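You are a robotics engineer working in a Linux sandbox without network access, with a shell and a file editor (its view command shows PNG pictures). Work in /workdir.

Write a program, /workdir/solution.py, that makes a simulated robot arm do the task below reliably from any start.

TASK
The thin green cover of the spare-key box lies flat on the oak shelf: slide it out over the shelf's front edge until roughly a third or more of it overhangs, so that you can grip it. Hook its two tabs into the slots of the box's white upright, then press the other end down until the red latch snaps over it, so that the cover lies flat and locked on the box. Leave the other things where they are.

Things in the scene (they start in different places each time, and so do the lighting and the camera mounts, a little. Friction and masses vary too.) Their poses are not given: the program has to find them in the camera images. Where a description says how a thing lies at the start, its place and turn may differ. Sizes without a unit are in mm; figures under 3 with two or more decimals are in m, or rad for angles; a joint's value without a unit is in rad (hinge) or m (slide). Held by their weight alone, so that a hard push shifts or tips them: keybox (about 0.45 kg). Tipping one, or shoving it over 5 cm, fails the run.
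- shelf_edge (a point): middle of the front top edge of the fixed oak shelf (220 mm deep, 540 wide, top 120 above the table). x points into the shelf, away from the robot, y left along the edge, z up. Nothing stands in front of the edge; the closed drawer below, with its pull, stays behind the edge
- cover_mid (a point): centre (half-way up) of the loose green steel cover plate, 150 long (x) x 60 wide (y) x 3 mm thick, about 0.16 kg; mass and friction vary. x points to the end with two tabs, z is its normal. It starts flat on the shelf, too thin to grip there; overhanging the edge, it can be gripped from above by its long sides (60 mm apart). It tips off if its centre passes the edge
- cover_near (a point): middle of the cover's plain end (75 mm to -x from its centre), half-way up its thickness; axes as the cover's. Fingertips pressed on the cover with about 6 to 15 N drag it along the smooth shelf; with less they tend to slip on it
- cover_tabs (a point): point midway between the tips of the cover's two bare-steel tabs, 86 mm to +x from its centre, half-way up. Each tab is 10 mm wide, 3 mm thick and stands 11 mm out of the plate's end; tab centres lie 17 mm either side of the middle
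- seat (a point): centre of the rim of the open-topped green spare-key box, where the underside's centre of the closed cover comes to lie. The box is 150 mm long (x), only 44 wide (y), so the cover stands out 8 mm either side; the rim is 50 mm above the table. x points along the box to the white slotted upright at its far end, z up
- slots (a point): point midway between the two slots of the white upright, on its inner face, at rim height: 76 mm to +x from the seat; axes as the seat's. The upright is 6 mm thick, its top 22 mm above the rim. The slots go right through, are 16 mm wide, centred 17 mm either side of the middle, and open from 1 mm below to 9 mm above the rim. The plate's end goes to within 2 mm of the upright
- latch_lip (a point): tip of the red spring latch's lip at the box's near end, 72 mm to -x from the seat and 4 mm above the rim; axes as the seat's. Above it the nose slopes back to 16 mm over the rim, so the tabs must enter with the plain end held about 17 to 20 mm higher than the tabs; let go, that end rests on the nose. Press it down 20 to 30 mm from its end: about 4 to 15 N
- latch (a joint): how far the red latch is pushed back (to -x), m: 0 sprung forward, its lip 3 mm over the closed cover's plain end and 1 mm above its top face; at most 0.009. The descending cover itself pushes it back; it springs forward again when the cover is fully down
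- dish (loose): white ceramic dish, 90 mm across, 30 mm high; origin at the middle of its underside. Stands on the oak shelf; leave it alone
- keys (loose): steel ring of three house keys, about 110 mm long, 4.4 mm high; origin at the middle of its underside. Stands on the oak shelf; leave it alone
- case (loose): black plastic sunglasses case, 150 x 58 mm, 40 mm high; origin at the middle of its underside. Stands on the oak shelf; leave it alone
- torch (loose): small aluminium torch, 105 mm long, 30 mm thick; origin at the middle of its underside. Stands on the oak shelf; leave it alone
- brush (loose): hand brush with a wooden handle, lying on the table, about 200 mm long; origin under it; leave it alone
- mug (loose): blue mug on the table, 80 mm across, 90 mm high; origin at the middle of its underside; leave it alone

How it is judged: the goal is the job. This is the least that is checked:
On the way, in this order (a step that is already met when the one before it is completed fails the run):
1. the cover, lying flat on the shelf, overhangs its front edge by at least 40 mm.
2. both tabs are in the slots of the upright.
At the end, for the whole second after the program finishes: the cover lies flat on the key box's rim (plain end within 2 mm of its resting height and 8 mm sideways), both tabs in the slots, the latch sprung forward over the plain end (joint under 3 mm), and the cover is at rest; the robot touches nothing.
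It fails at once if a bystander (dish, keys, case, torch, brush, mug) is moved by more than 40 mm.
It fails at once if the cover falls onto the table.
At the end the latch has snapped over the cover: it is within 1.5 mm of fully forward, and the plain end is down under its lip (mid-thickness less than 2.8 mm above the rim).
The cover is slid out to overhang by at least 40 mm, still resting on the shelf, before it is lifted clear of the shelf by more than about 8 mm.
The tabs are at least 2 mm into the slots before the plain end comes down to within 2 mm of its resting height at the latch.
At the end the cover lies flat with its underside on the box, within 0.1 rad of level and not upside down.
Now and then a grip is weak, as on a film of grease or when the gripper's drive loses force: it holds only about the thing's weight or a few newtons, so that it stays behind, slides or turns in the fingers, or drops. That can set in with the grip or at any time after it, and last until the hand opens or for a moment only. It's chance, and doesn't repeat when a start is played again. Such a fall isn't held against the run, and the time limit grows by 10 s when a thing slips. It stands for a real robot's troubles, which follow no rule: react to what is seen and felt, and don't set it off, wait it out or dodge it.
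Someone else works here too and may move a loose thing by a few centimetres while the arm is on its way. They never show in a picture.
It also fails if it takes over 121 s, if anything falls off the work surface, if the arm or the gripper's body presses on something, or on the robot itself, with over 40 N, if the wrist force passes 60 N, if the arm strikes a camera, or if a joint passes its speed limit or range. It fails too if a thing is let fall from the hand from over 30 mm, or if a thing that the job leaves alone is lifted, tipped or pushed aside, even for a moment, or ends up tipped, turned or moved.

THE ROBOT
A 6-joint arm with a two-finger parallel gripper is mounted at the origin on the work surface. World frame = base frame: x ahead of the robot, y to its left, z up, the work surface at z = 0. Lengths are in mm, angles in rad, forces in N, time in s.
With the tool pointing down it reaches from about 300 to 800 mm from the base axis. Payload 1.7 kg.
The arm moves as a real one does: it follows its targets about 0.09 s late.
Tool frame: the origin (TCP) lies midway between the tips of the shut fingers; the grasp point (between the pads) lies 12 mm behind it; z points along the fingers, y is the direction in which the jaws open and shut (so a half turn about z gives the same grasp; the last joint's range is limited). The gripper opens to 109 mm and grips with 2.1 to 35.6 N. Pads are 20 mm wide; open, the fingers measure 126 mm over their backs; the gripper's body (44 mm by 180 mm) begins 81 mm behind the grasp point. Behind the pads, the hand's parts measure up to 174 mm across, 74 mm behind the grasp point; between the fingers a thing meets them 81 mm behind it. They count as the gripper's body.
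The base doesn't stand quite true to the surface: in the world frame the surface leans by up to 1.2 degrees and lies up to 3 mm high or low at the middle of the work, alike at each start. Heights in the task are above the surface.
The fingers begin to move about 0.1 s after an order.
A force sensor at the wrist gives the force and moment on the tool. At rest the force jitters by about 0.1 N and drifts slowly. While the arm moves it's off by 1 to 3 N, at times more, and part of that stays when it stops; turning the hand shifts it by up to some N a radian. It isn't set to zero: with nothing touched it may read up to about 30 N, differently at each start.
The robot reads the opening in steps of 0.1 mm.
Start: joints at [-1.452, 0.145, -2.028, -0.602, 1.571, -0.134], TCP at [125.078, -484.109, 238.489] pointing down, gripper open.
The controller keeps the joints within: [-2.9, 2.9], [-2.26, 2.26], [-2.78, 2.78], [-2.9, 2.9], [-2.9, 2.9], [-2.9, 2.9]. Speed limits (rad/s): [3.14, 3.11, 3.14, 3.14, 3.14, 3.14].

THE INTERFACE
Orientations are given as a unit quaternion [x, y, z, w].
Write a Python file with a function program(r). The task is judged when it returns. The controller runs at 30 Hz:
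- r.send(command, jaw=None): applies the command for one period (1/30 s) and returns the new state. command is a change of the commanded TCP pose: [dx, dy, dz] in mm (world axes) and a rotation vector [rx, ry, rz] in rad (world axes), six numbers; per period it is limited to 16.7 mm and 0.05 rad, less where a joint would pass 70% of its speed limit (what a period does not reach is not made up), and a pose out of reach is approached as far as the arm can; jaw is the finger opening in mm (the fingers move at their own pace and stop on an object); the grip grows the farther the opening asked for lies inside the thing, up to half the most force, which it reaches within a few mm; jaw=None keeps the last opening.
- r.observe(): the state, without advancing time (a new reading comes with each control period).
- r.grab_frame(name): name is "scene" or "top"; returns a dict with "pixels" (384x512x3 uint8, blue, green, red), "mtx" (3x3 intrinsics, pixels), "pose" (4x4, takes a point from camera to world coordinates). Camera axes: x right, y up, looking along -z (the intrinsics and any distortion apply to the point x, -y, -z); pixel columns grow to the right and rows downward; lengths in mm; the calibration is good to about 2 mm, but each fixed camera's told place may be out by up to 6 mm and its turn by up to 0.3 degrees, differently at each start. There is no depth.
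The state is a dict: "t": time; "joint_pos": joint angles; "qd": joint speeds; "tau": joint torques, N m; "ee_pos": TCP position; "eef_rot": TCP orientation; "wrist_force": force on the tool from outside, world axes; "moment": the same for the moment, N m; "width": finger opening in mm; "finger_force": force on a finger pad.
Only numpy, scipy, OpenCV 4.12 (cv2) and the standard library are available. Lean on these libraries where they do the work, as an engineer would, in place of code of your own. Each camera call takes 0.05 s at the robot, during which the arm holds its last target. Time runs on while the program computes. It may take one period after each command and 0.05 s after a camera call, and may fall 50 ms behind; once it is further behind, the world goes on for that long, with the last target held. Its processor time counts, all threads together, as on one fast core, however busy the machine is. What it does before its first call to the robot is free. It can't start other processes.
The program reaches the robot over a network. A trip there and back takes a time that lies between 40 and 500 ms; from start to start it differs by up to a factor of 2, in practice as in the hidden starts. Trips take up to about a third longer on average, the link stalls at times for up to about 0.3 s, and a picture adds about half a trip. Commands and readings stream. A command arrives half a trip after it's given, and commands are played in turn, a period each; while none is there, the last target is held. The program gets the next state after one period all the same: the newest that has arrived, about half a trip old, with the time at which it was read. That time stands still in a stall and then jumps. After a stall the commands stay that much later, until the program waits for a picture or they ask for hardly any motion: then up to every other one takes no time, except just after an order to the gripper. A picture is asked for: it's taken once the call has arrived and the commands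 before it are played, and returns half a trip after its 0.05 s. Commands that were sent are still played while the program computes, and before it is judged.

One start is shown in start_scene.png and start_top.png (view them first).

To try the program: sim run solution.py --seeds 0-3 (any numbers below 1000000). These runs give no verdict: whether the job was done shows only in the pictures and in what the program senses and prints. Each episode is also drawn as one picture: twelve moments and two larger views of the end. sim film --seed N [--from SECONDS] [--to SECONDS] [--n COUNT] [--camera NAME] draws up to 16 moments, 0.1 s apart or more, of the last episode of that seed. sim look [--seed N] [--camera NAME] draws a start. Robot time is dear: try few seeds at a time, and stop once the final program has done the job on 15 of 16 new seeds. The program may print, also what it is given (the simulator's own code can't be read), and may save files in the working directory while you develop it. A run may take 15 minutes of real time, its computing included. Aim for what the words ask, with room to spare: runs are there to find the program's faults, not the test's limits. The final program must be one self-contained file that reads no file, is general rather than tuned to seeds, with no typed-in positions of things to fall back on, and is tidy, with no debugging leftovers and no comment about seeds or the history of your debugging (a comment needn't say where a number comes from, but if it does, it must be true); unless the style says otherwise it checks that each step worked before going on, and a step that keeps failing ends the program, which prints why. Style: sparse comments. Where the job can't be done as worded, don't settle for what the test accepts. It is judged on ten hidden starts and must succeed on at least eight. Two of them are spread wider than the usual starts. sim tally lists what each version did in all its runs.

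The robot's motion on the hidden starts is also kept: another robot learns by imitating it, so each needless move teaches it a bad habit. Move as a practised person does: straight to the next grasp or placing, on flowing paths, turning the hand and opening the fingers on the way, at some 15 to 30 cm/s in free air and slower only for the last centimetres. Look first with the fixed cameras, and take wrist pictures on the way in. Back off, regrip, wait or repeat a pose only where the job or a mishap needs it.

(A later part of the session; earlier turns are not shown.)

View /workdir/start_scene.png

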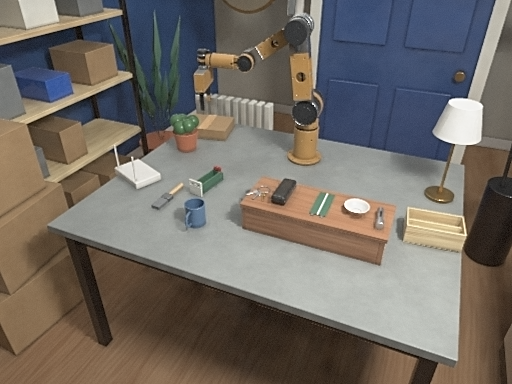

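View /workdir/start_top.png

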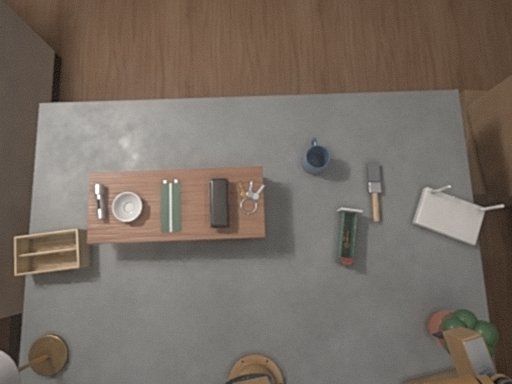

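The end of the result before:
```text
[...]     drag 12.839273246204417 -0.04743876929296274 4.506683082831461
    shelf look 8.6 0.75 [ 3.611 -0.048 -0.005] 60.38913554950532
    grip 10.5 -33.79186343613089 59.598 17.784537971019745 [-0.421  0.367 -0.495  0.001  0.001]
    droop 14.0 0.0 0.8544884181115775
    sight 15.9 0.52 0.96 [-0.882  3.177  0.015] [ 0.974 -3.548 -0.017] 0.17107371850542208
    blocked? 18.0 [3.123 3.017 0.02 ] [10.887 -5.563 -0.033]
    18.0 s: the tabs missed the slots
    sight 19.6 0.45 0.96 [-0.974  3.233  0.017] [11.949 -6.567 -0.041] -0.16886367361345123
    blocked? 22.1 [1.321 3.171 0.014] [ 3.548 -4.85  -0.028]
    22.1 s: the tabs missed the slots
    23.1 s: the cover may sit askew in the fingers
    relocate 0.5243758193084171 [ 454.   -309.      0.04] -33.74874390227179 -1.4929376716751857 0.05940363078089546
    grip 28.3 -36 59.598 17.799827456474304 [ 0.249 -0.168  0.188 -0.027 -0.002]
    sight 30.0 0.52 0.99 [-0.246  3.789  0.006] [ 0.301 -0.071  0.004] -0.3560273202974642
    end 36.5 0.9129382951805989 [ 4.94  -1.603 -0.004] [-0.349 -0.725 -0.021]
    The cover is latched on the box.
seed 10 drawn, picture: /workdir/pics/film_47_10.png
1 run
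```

```bash
cd /workdir && sim run solution.py --seeds 200-203
```

```text
seed 200: ran (21.62 s, 0.21 s of it while the program computed)
  peaks (forces smoothed over 0.04 s; joint_speed as a share of its limit): {'wrist_N': 15.78, 'joint_speed': 0.28}
  printed:
    The cover is latched on the box.
seed 201: ran (23.04 s, 0.2 s of it while the program computed)
  peaks (forces smoothed over 0.04 s; joint_speed as a share of its limit): {'wrist_N': 15.98, 'joint_speed': 0.27}
  printed:
    The cover is latched on the box.
seed 202: ran (23.02 s, 0.26 s of it while the program computed)
  peaks (forces smoothed over 0.04 s; joint_speed as a share of its limit): {'wrist_N': 17.07, 'joint_speed': 0.3}
  printed:
    The cover is latched on the box.
seed 203: ran (22.79 s, 0.14 s of it while the program computed)
  peaks (forces smoothed over 0.04 s; joint_speed as a share of its limit): {'wrist_N': 17.98, 'joint_speed': 0.3}; upsets: ['keybox was moved 23 mm at 13.5 s']
  printed:
    The cover is latched on the box.
seed 200 drawn, picture: /workdir/pics/film_51_200.png
seed 201 drawn, picture: /workdir/pics/film_51_201.png
seed 202 drawn, picture: /workdir/pics/film_51_202.png
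seed 203 drawn, picture: /workdir/pics/film_51_203.png
4 run
```

```bash
cd /workdir && cat > dev/ends.py <<'E'
import sys,cv2,numpy as np,glob
ims=[]
for s in sys.argv[1:]:
    f=max(glob.glob(f'/workdir/pics/film_*_{s}.png'),key=lambda n:int(n.split('_')[1]))
    im=cv2.imread(f)[675:]
    a=cv2.resize(im[110:350,100:520],None,fx=1.9,fy=1.9,interpolation=2); b=cv2.resize(im[130:330,780:1080],None,fx=2.28,fy=2.28,interpolation=2)
    r=np.hstack([a,b[:a.shape[0]]]); cv2.putText(r,s,(5,25),0,.9,(0,255,255),2); ims.append(r)
cv2.imwrite('/tmp/e.png',np.vstack(ims))
E
python3 dev/ends.py 200 201 202 203
```

View /tmp/e.png

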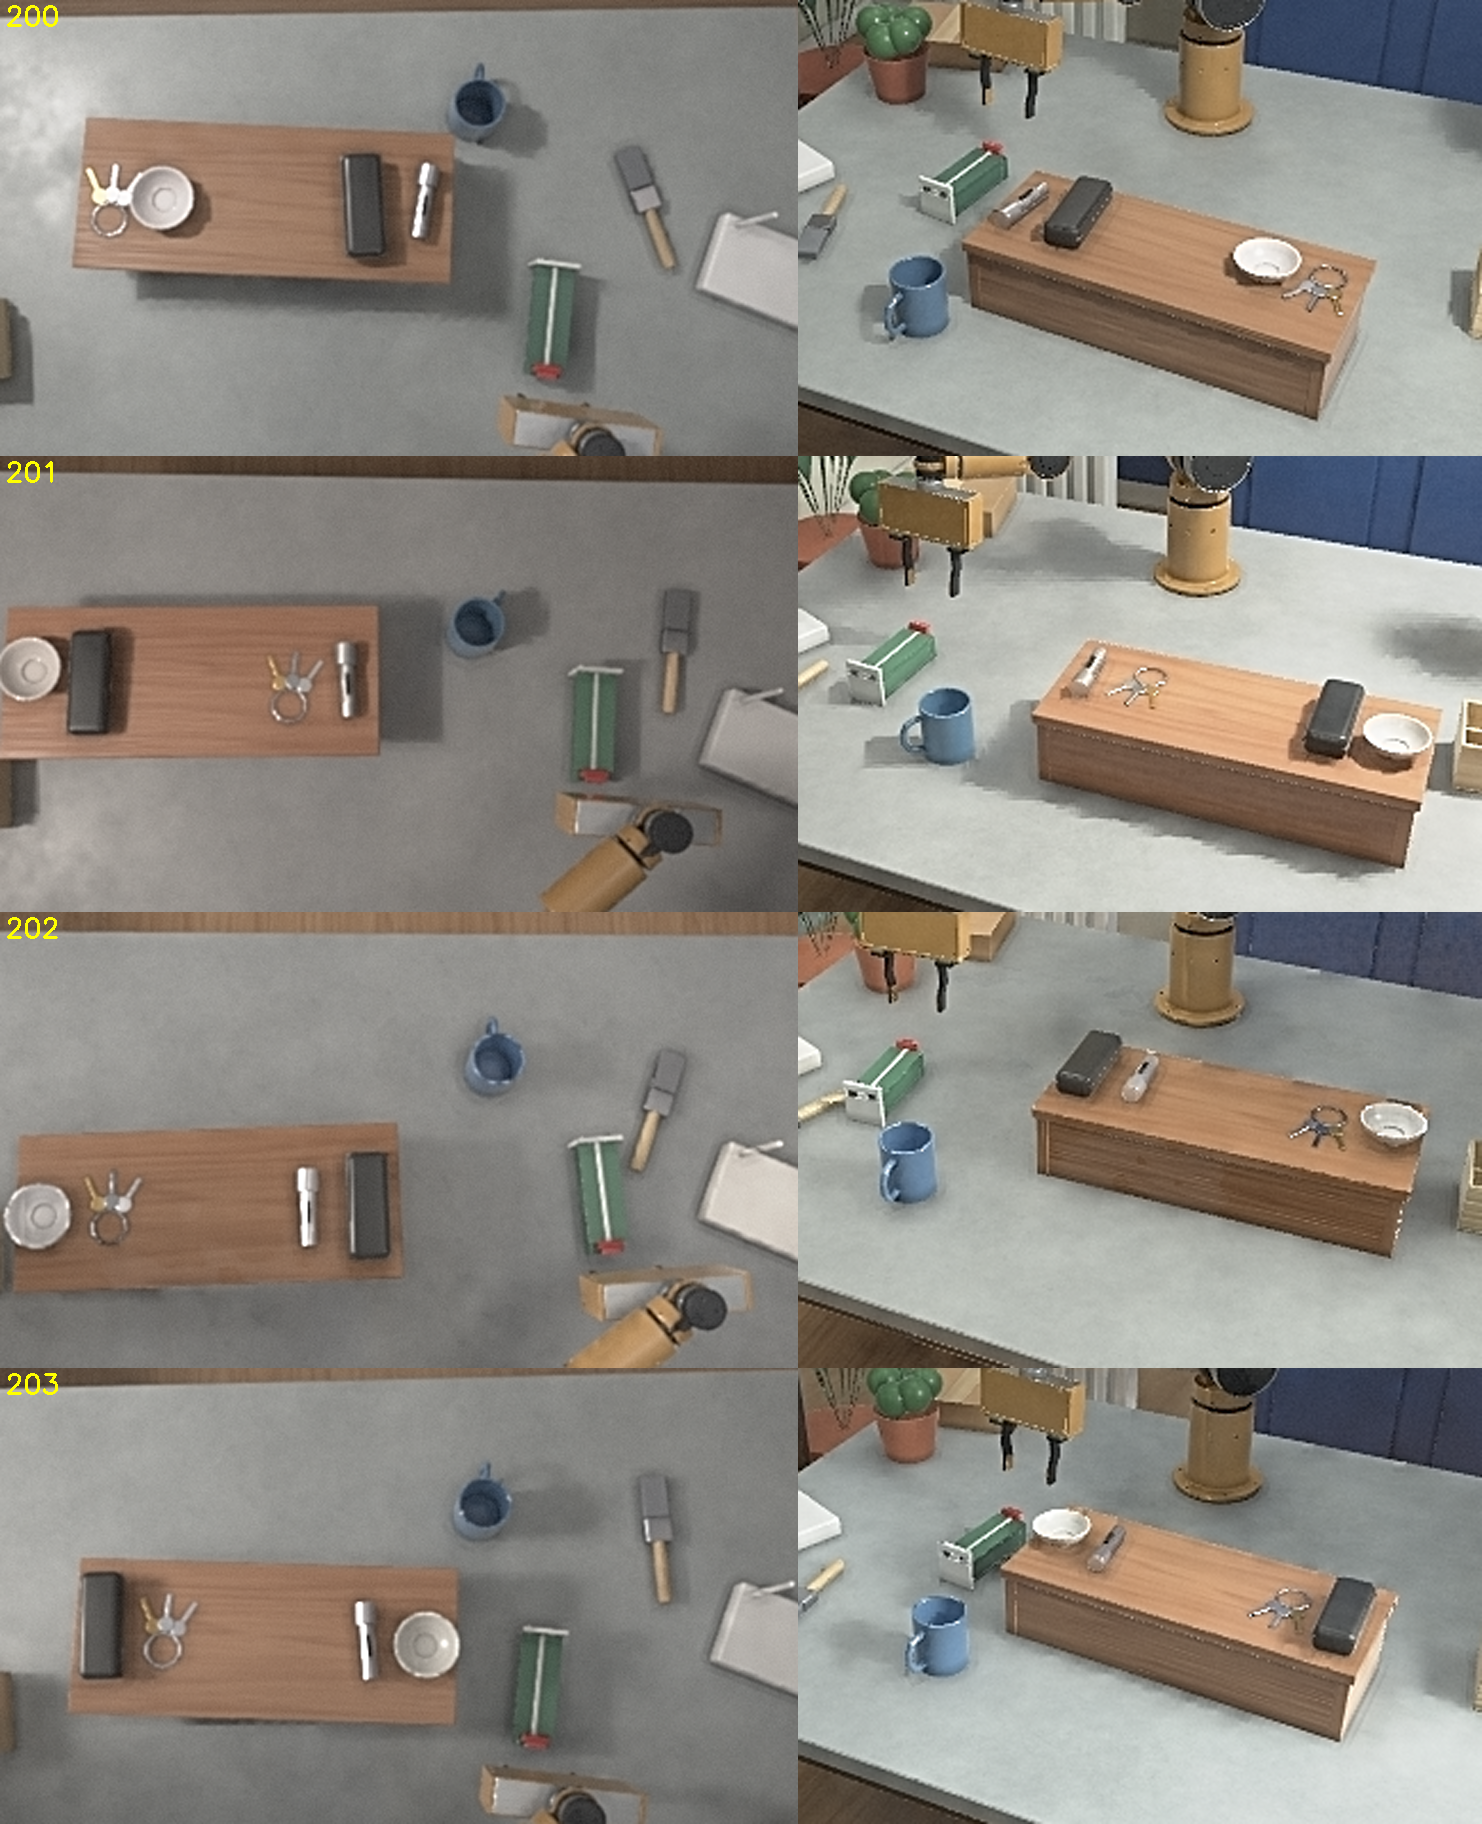

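```bash
cd /workdir && sim run solution.py --seeds 204-209 && python3 dev/ends.py 204 205 206 && cp /tmp/e.png /tmp/e1.png && python3 dev/ends.py 207 208 209
```

```text
seed 204: ran (23.43 s, 0.18 s of it while the program computed)
  peaks (forces smoothed over 0.04 s; joint_speed as a share of its limit): {'wrist_N': 17.76, 'joint_speed': 0.26}
  printed:
    The cover is latched on the box.
seed 205: ran (22.44 s, 0.19 s of it while the program computed)
  peaks (forces smoothed over 0.04 s; joint_speed as a share of its limit): {'wrist_N': 15.68, 'joint_speed': 0.27}; upsets: ['keybox was moved 21 mm at 13.0 s']
  printed:
    The cover is latched on the box.
seed 206: ran (24.98 s, 0.19 s of it while the program computed)
  peaks (forces smoothed over 0.04 s; joint_speed as a share of its limit): {'wrist_N': 16.88, 'joint_speed': 0.25}; upsets: ['keybox was moved 22 mm at 14.7 s']
  printed:
    The cover is latched on the box.
seed 207: ran (22.32 s, 0.2 s of it while the program computed)
  peaks (forces smoothed over 0.04 s; joint_speed as a share of its limit): {'wrist_N': 17.14, 'joint_speed': 0.31}; upsets: ['keybox was moved 16 mm at 13.3 s']
  printed:
    The cover is latched on the box.
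seed 208: ran (20.92 s, 0.12 s of it while the program computed)
  peaks (forces smoothed over 0.04 s; joint_speed as a share of its limit): {'wrist_N': 17.1, 'joint_speed': 0.27}
  printed:
    The cover is latched on the box.
seed 209: ran (58.75 s, 0.15 s of it while the program computed)
  peaks (forces smoothed over 0.04 s; joint_speed as a share of its limit): {'wrist_N': 17.3, 'joint_speed': 0.26}
  printed:
    16.0 s: the cover is slipping in the fingers
    32.7 s: the cover is slipping in the fingers
    The cover is latched on the box.
seed 204 drawn, picture: /workdir/pics/film_57_204.png
seed 205 drawn, picture: /workdir/pics/film_57_205.png
seed 206 drawn, picture: /workdir/pics/film_57_206.png
seed 207 drawn, picture: /workdir/pics/film_57_207.png
seed 208 drawn, picture: /workdir/pics/film_57_208.png
seed 209 drawn, picture: /workdir/pics/film_57_209.png
6 run
```

View /tmp/e1.png

View /tmp/e.png

```bash
cd /workdir && sim film --seed 209 --from 11.5 --to 19 --n 16; sim film --seed 209 --from 19 --to 50 --n 16
```

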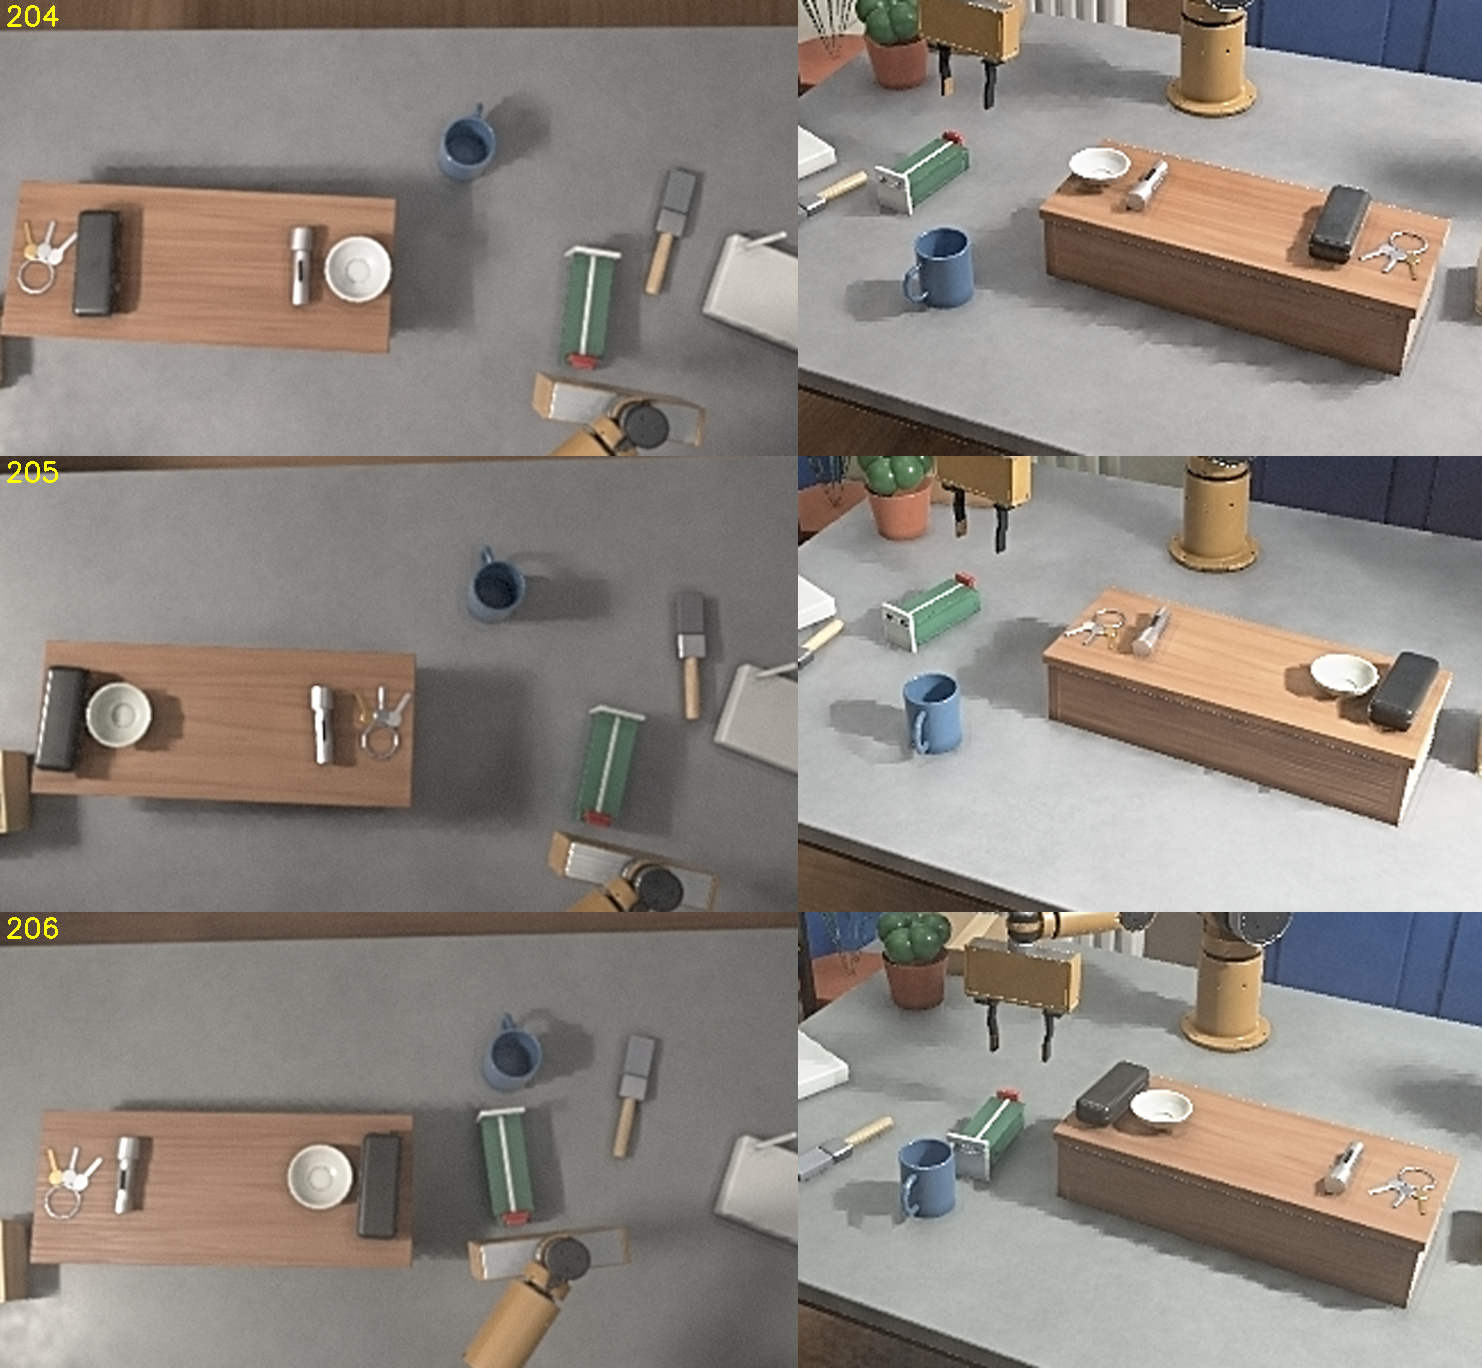

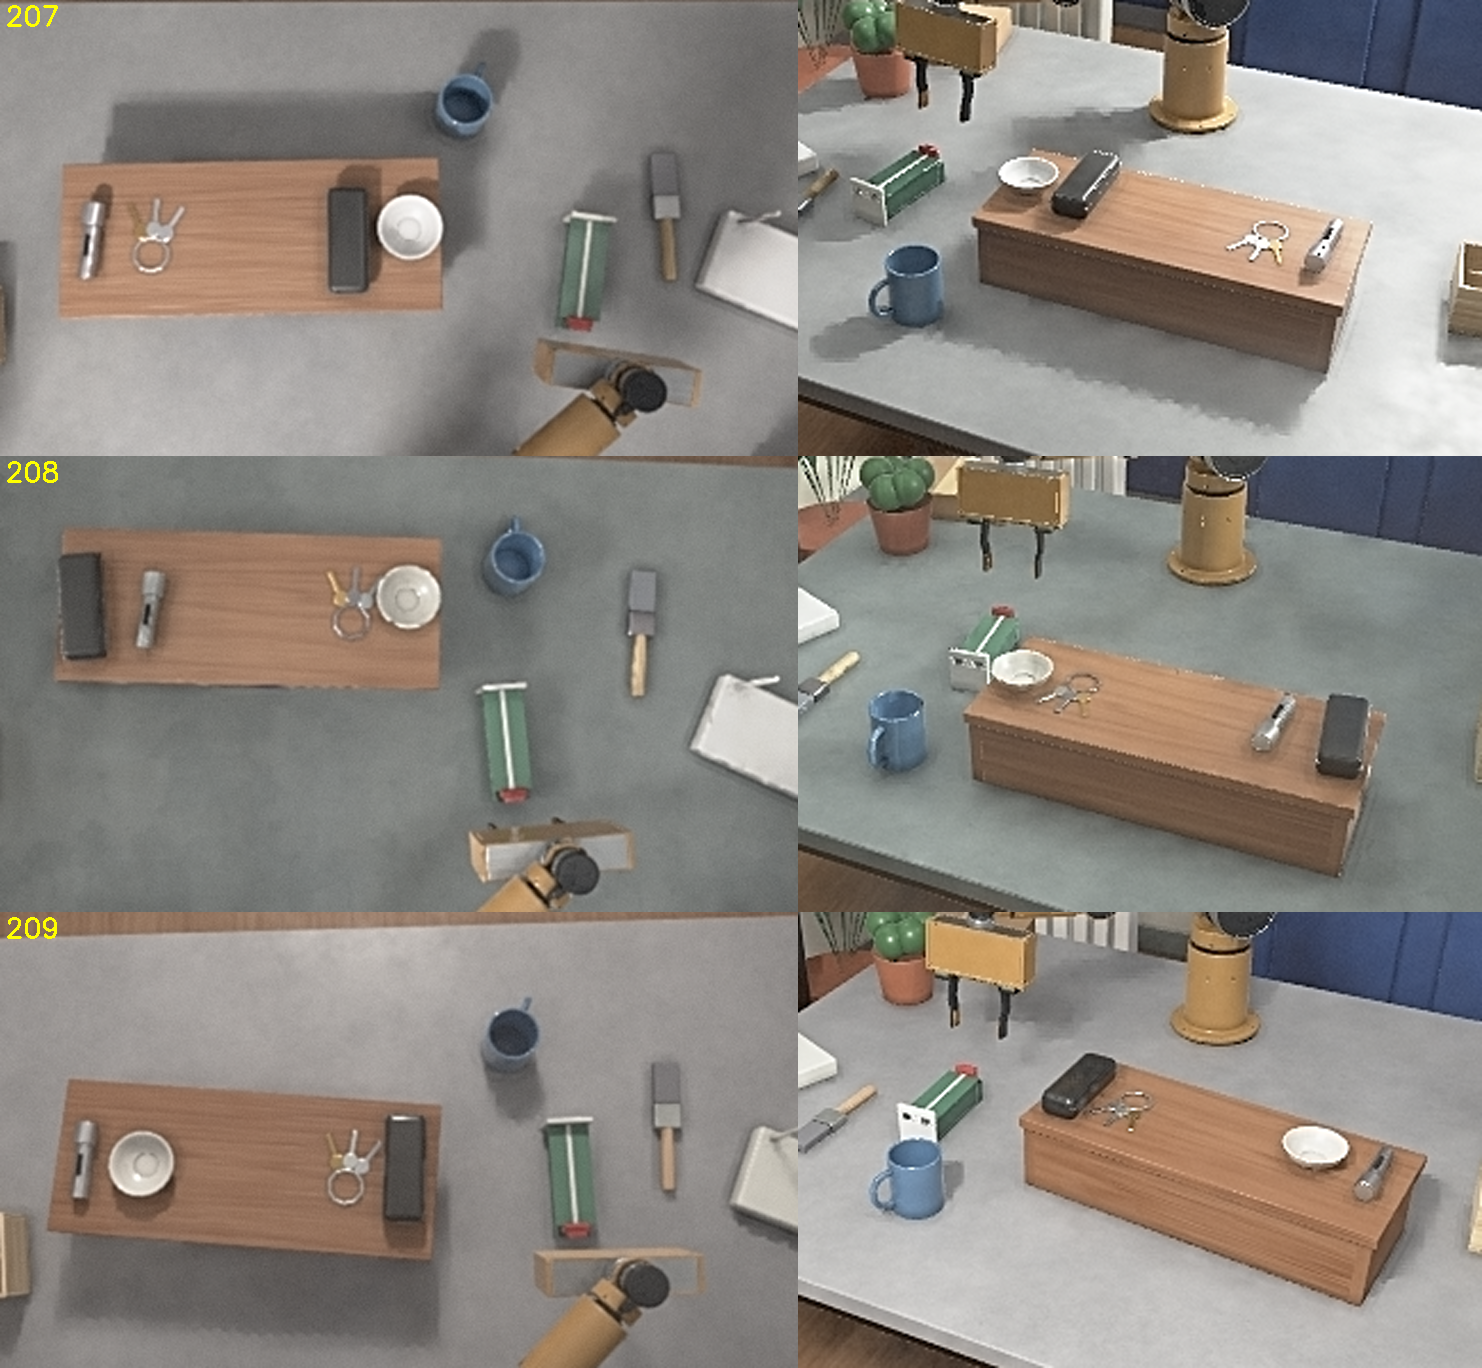

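```text
picture: /workdir/pics/part_3_209.png
picture: /workdir/pics/part_4_209.png
```

View /workdir/pics/part_3_209.png

View /workdir/pics/part_4_209.png

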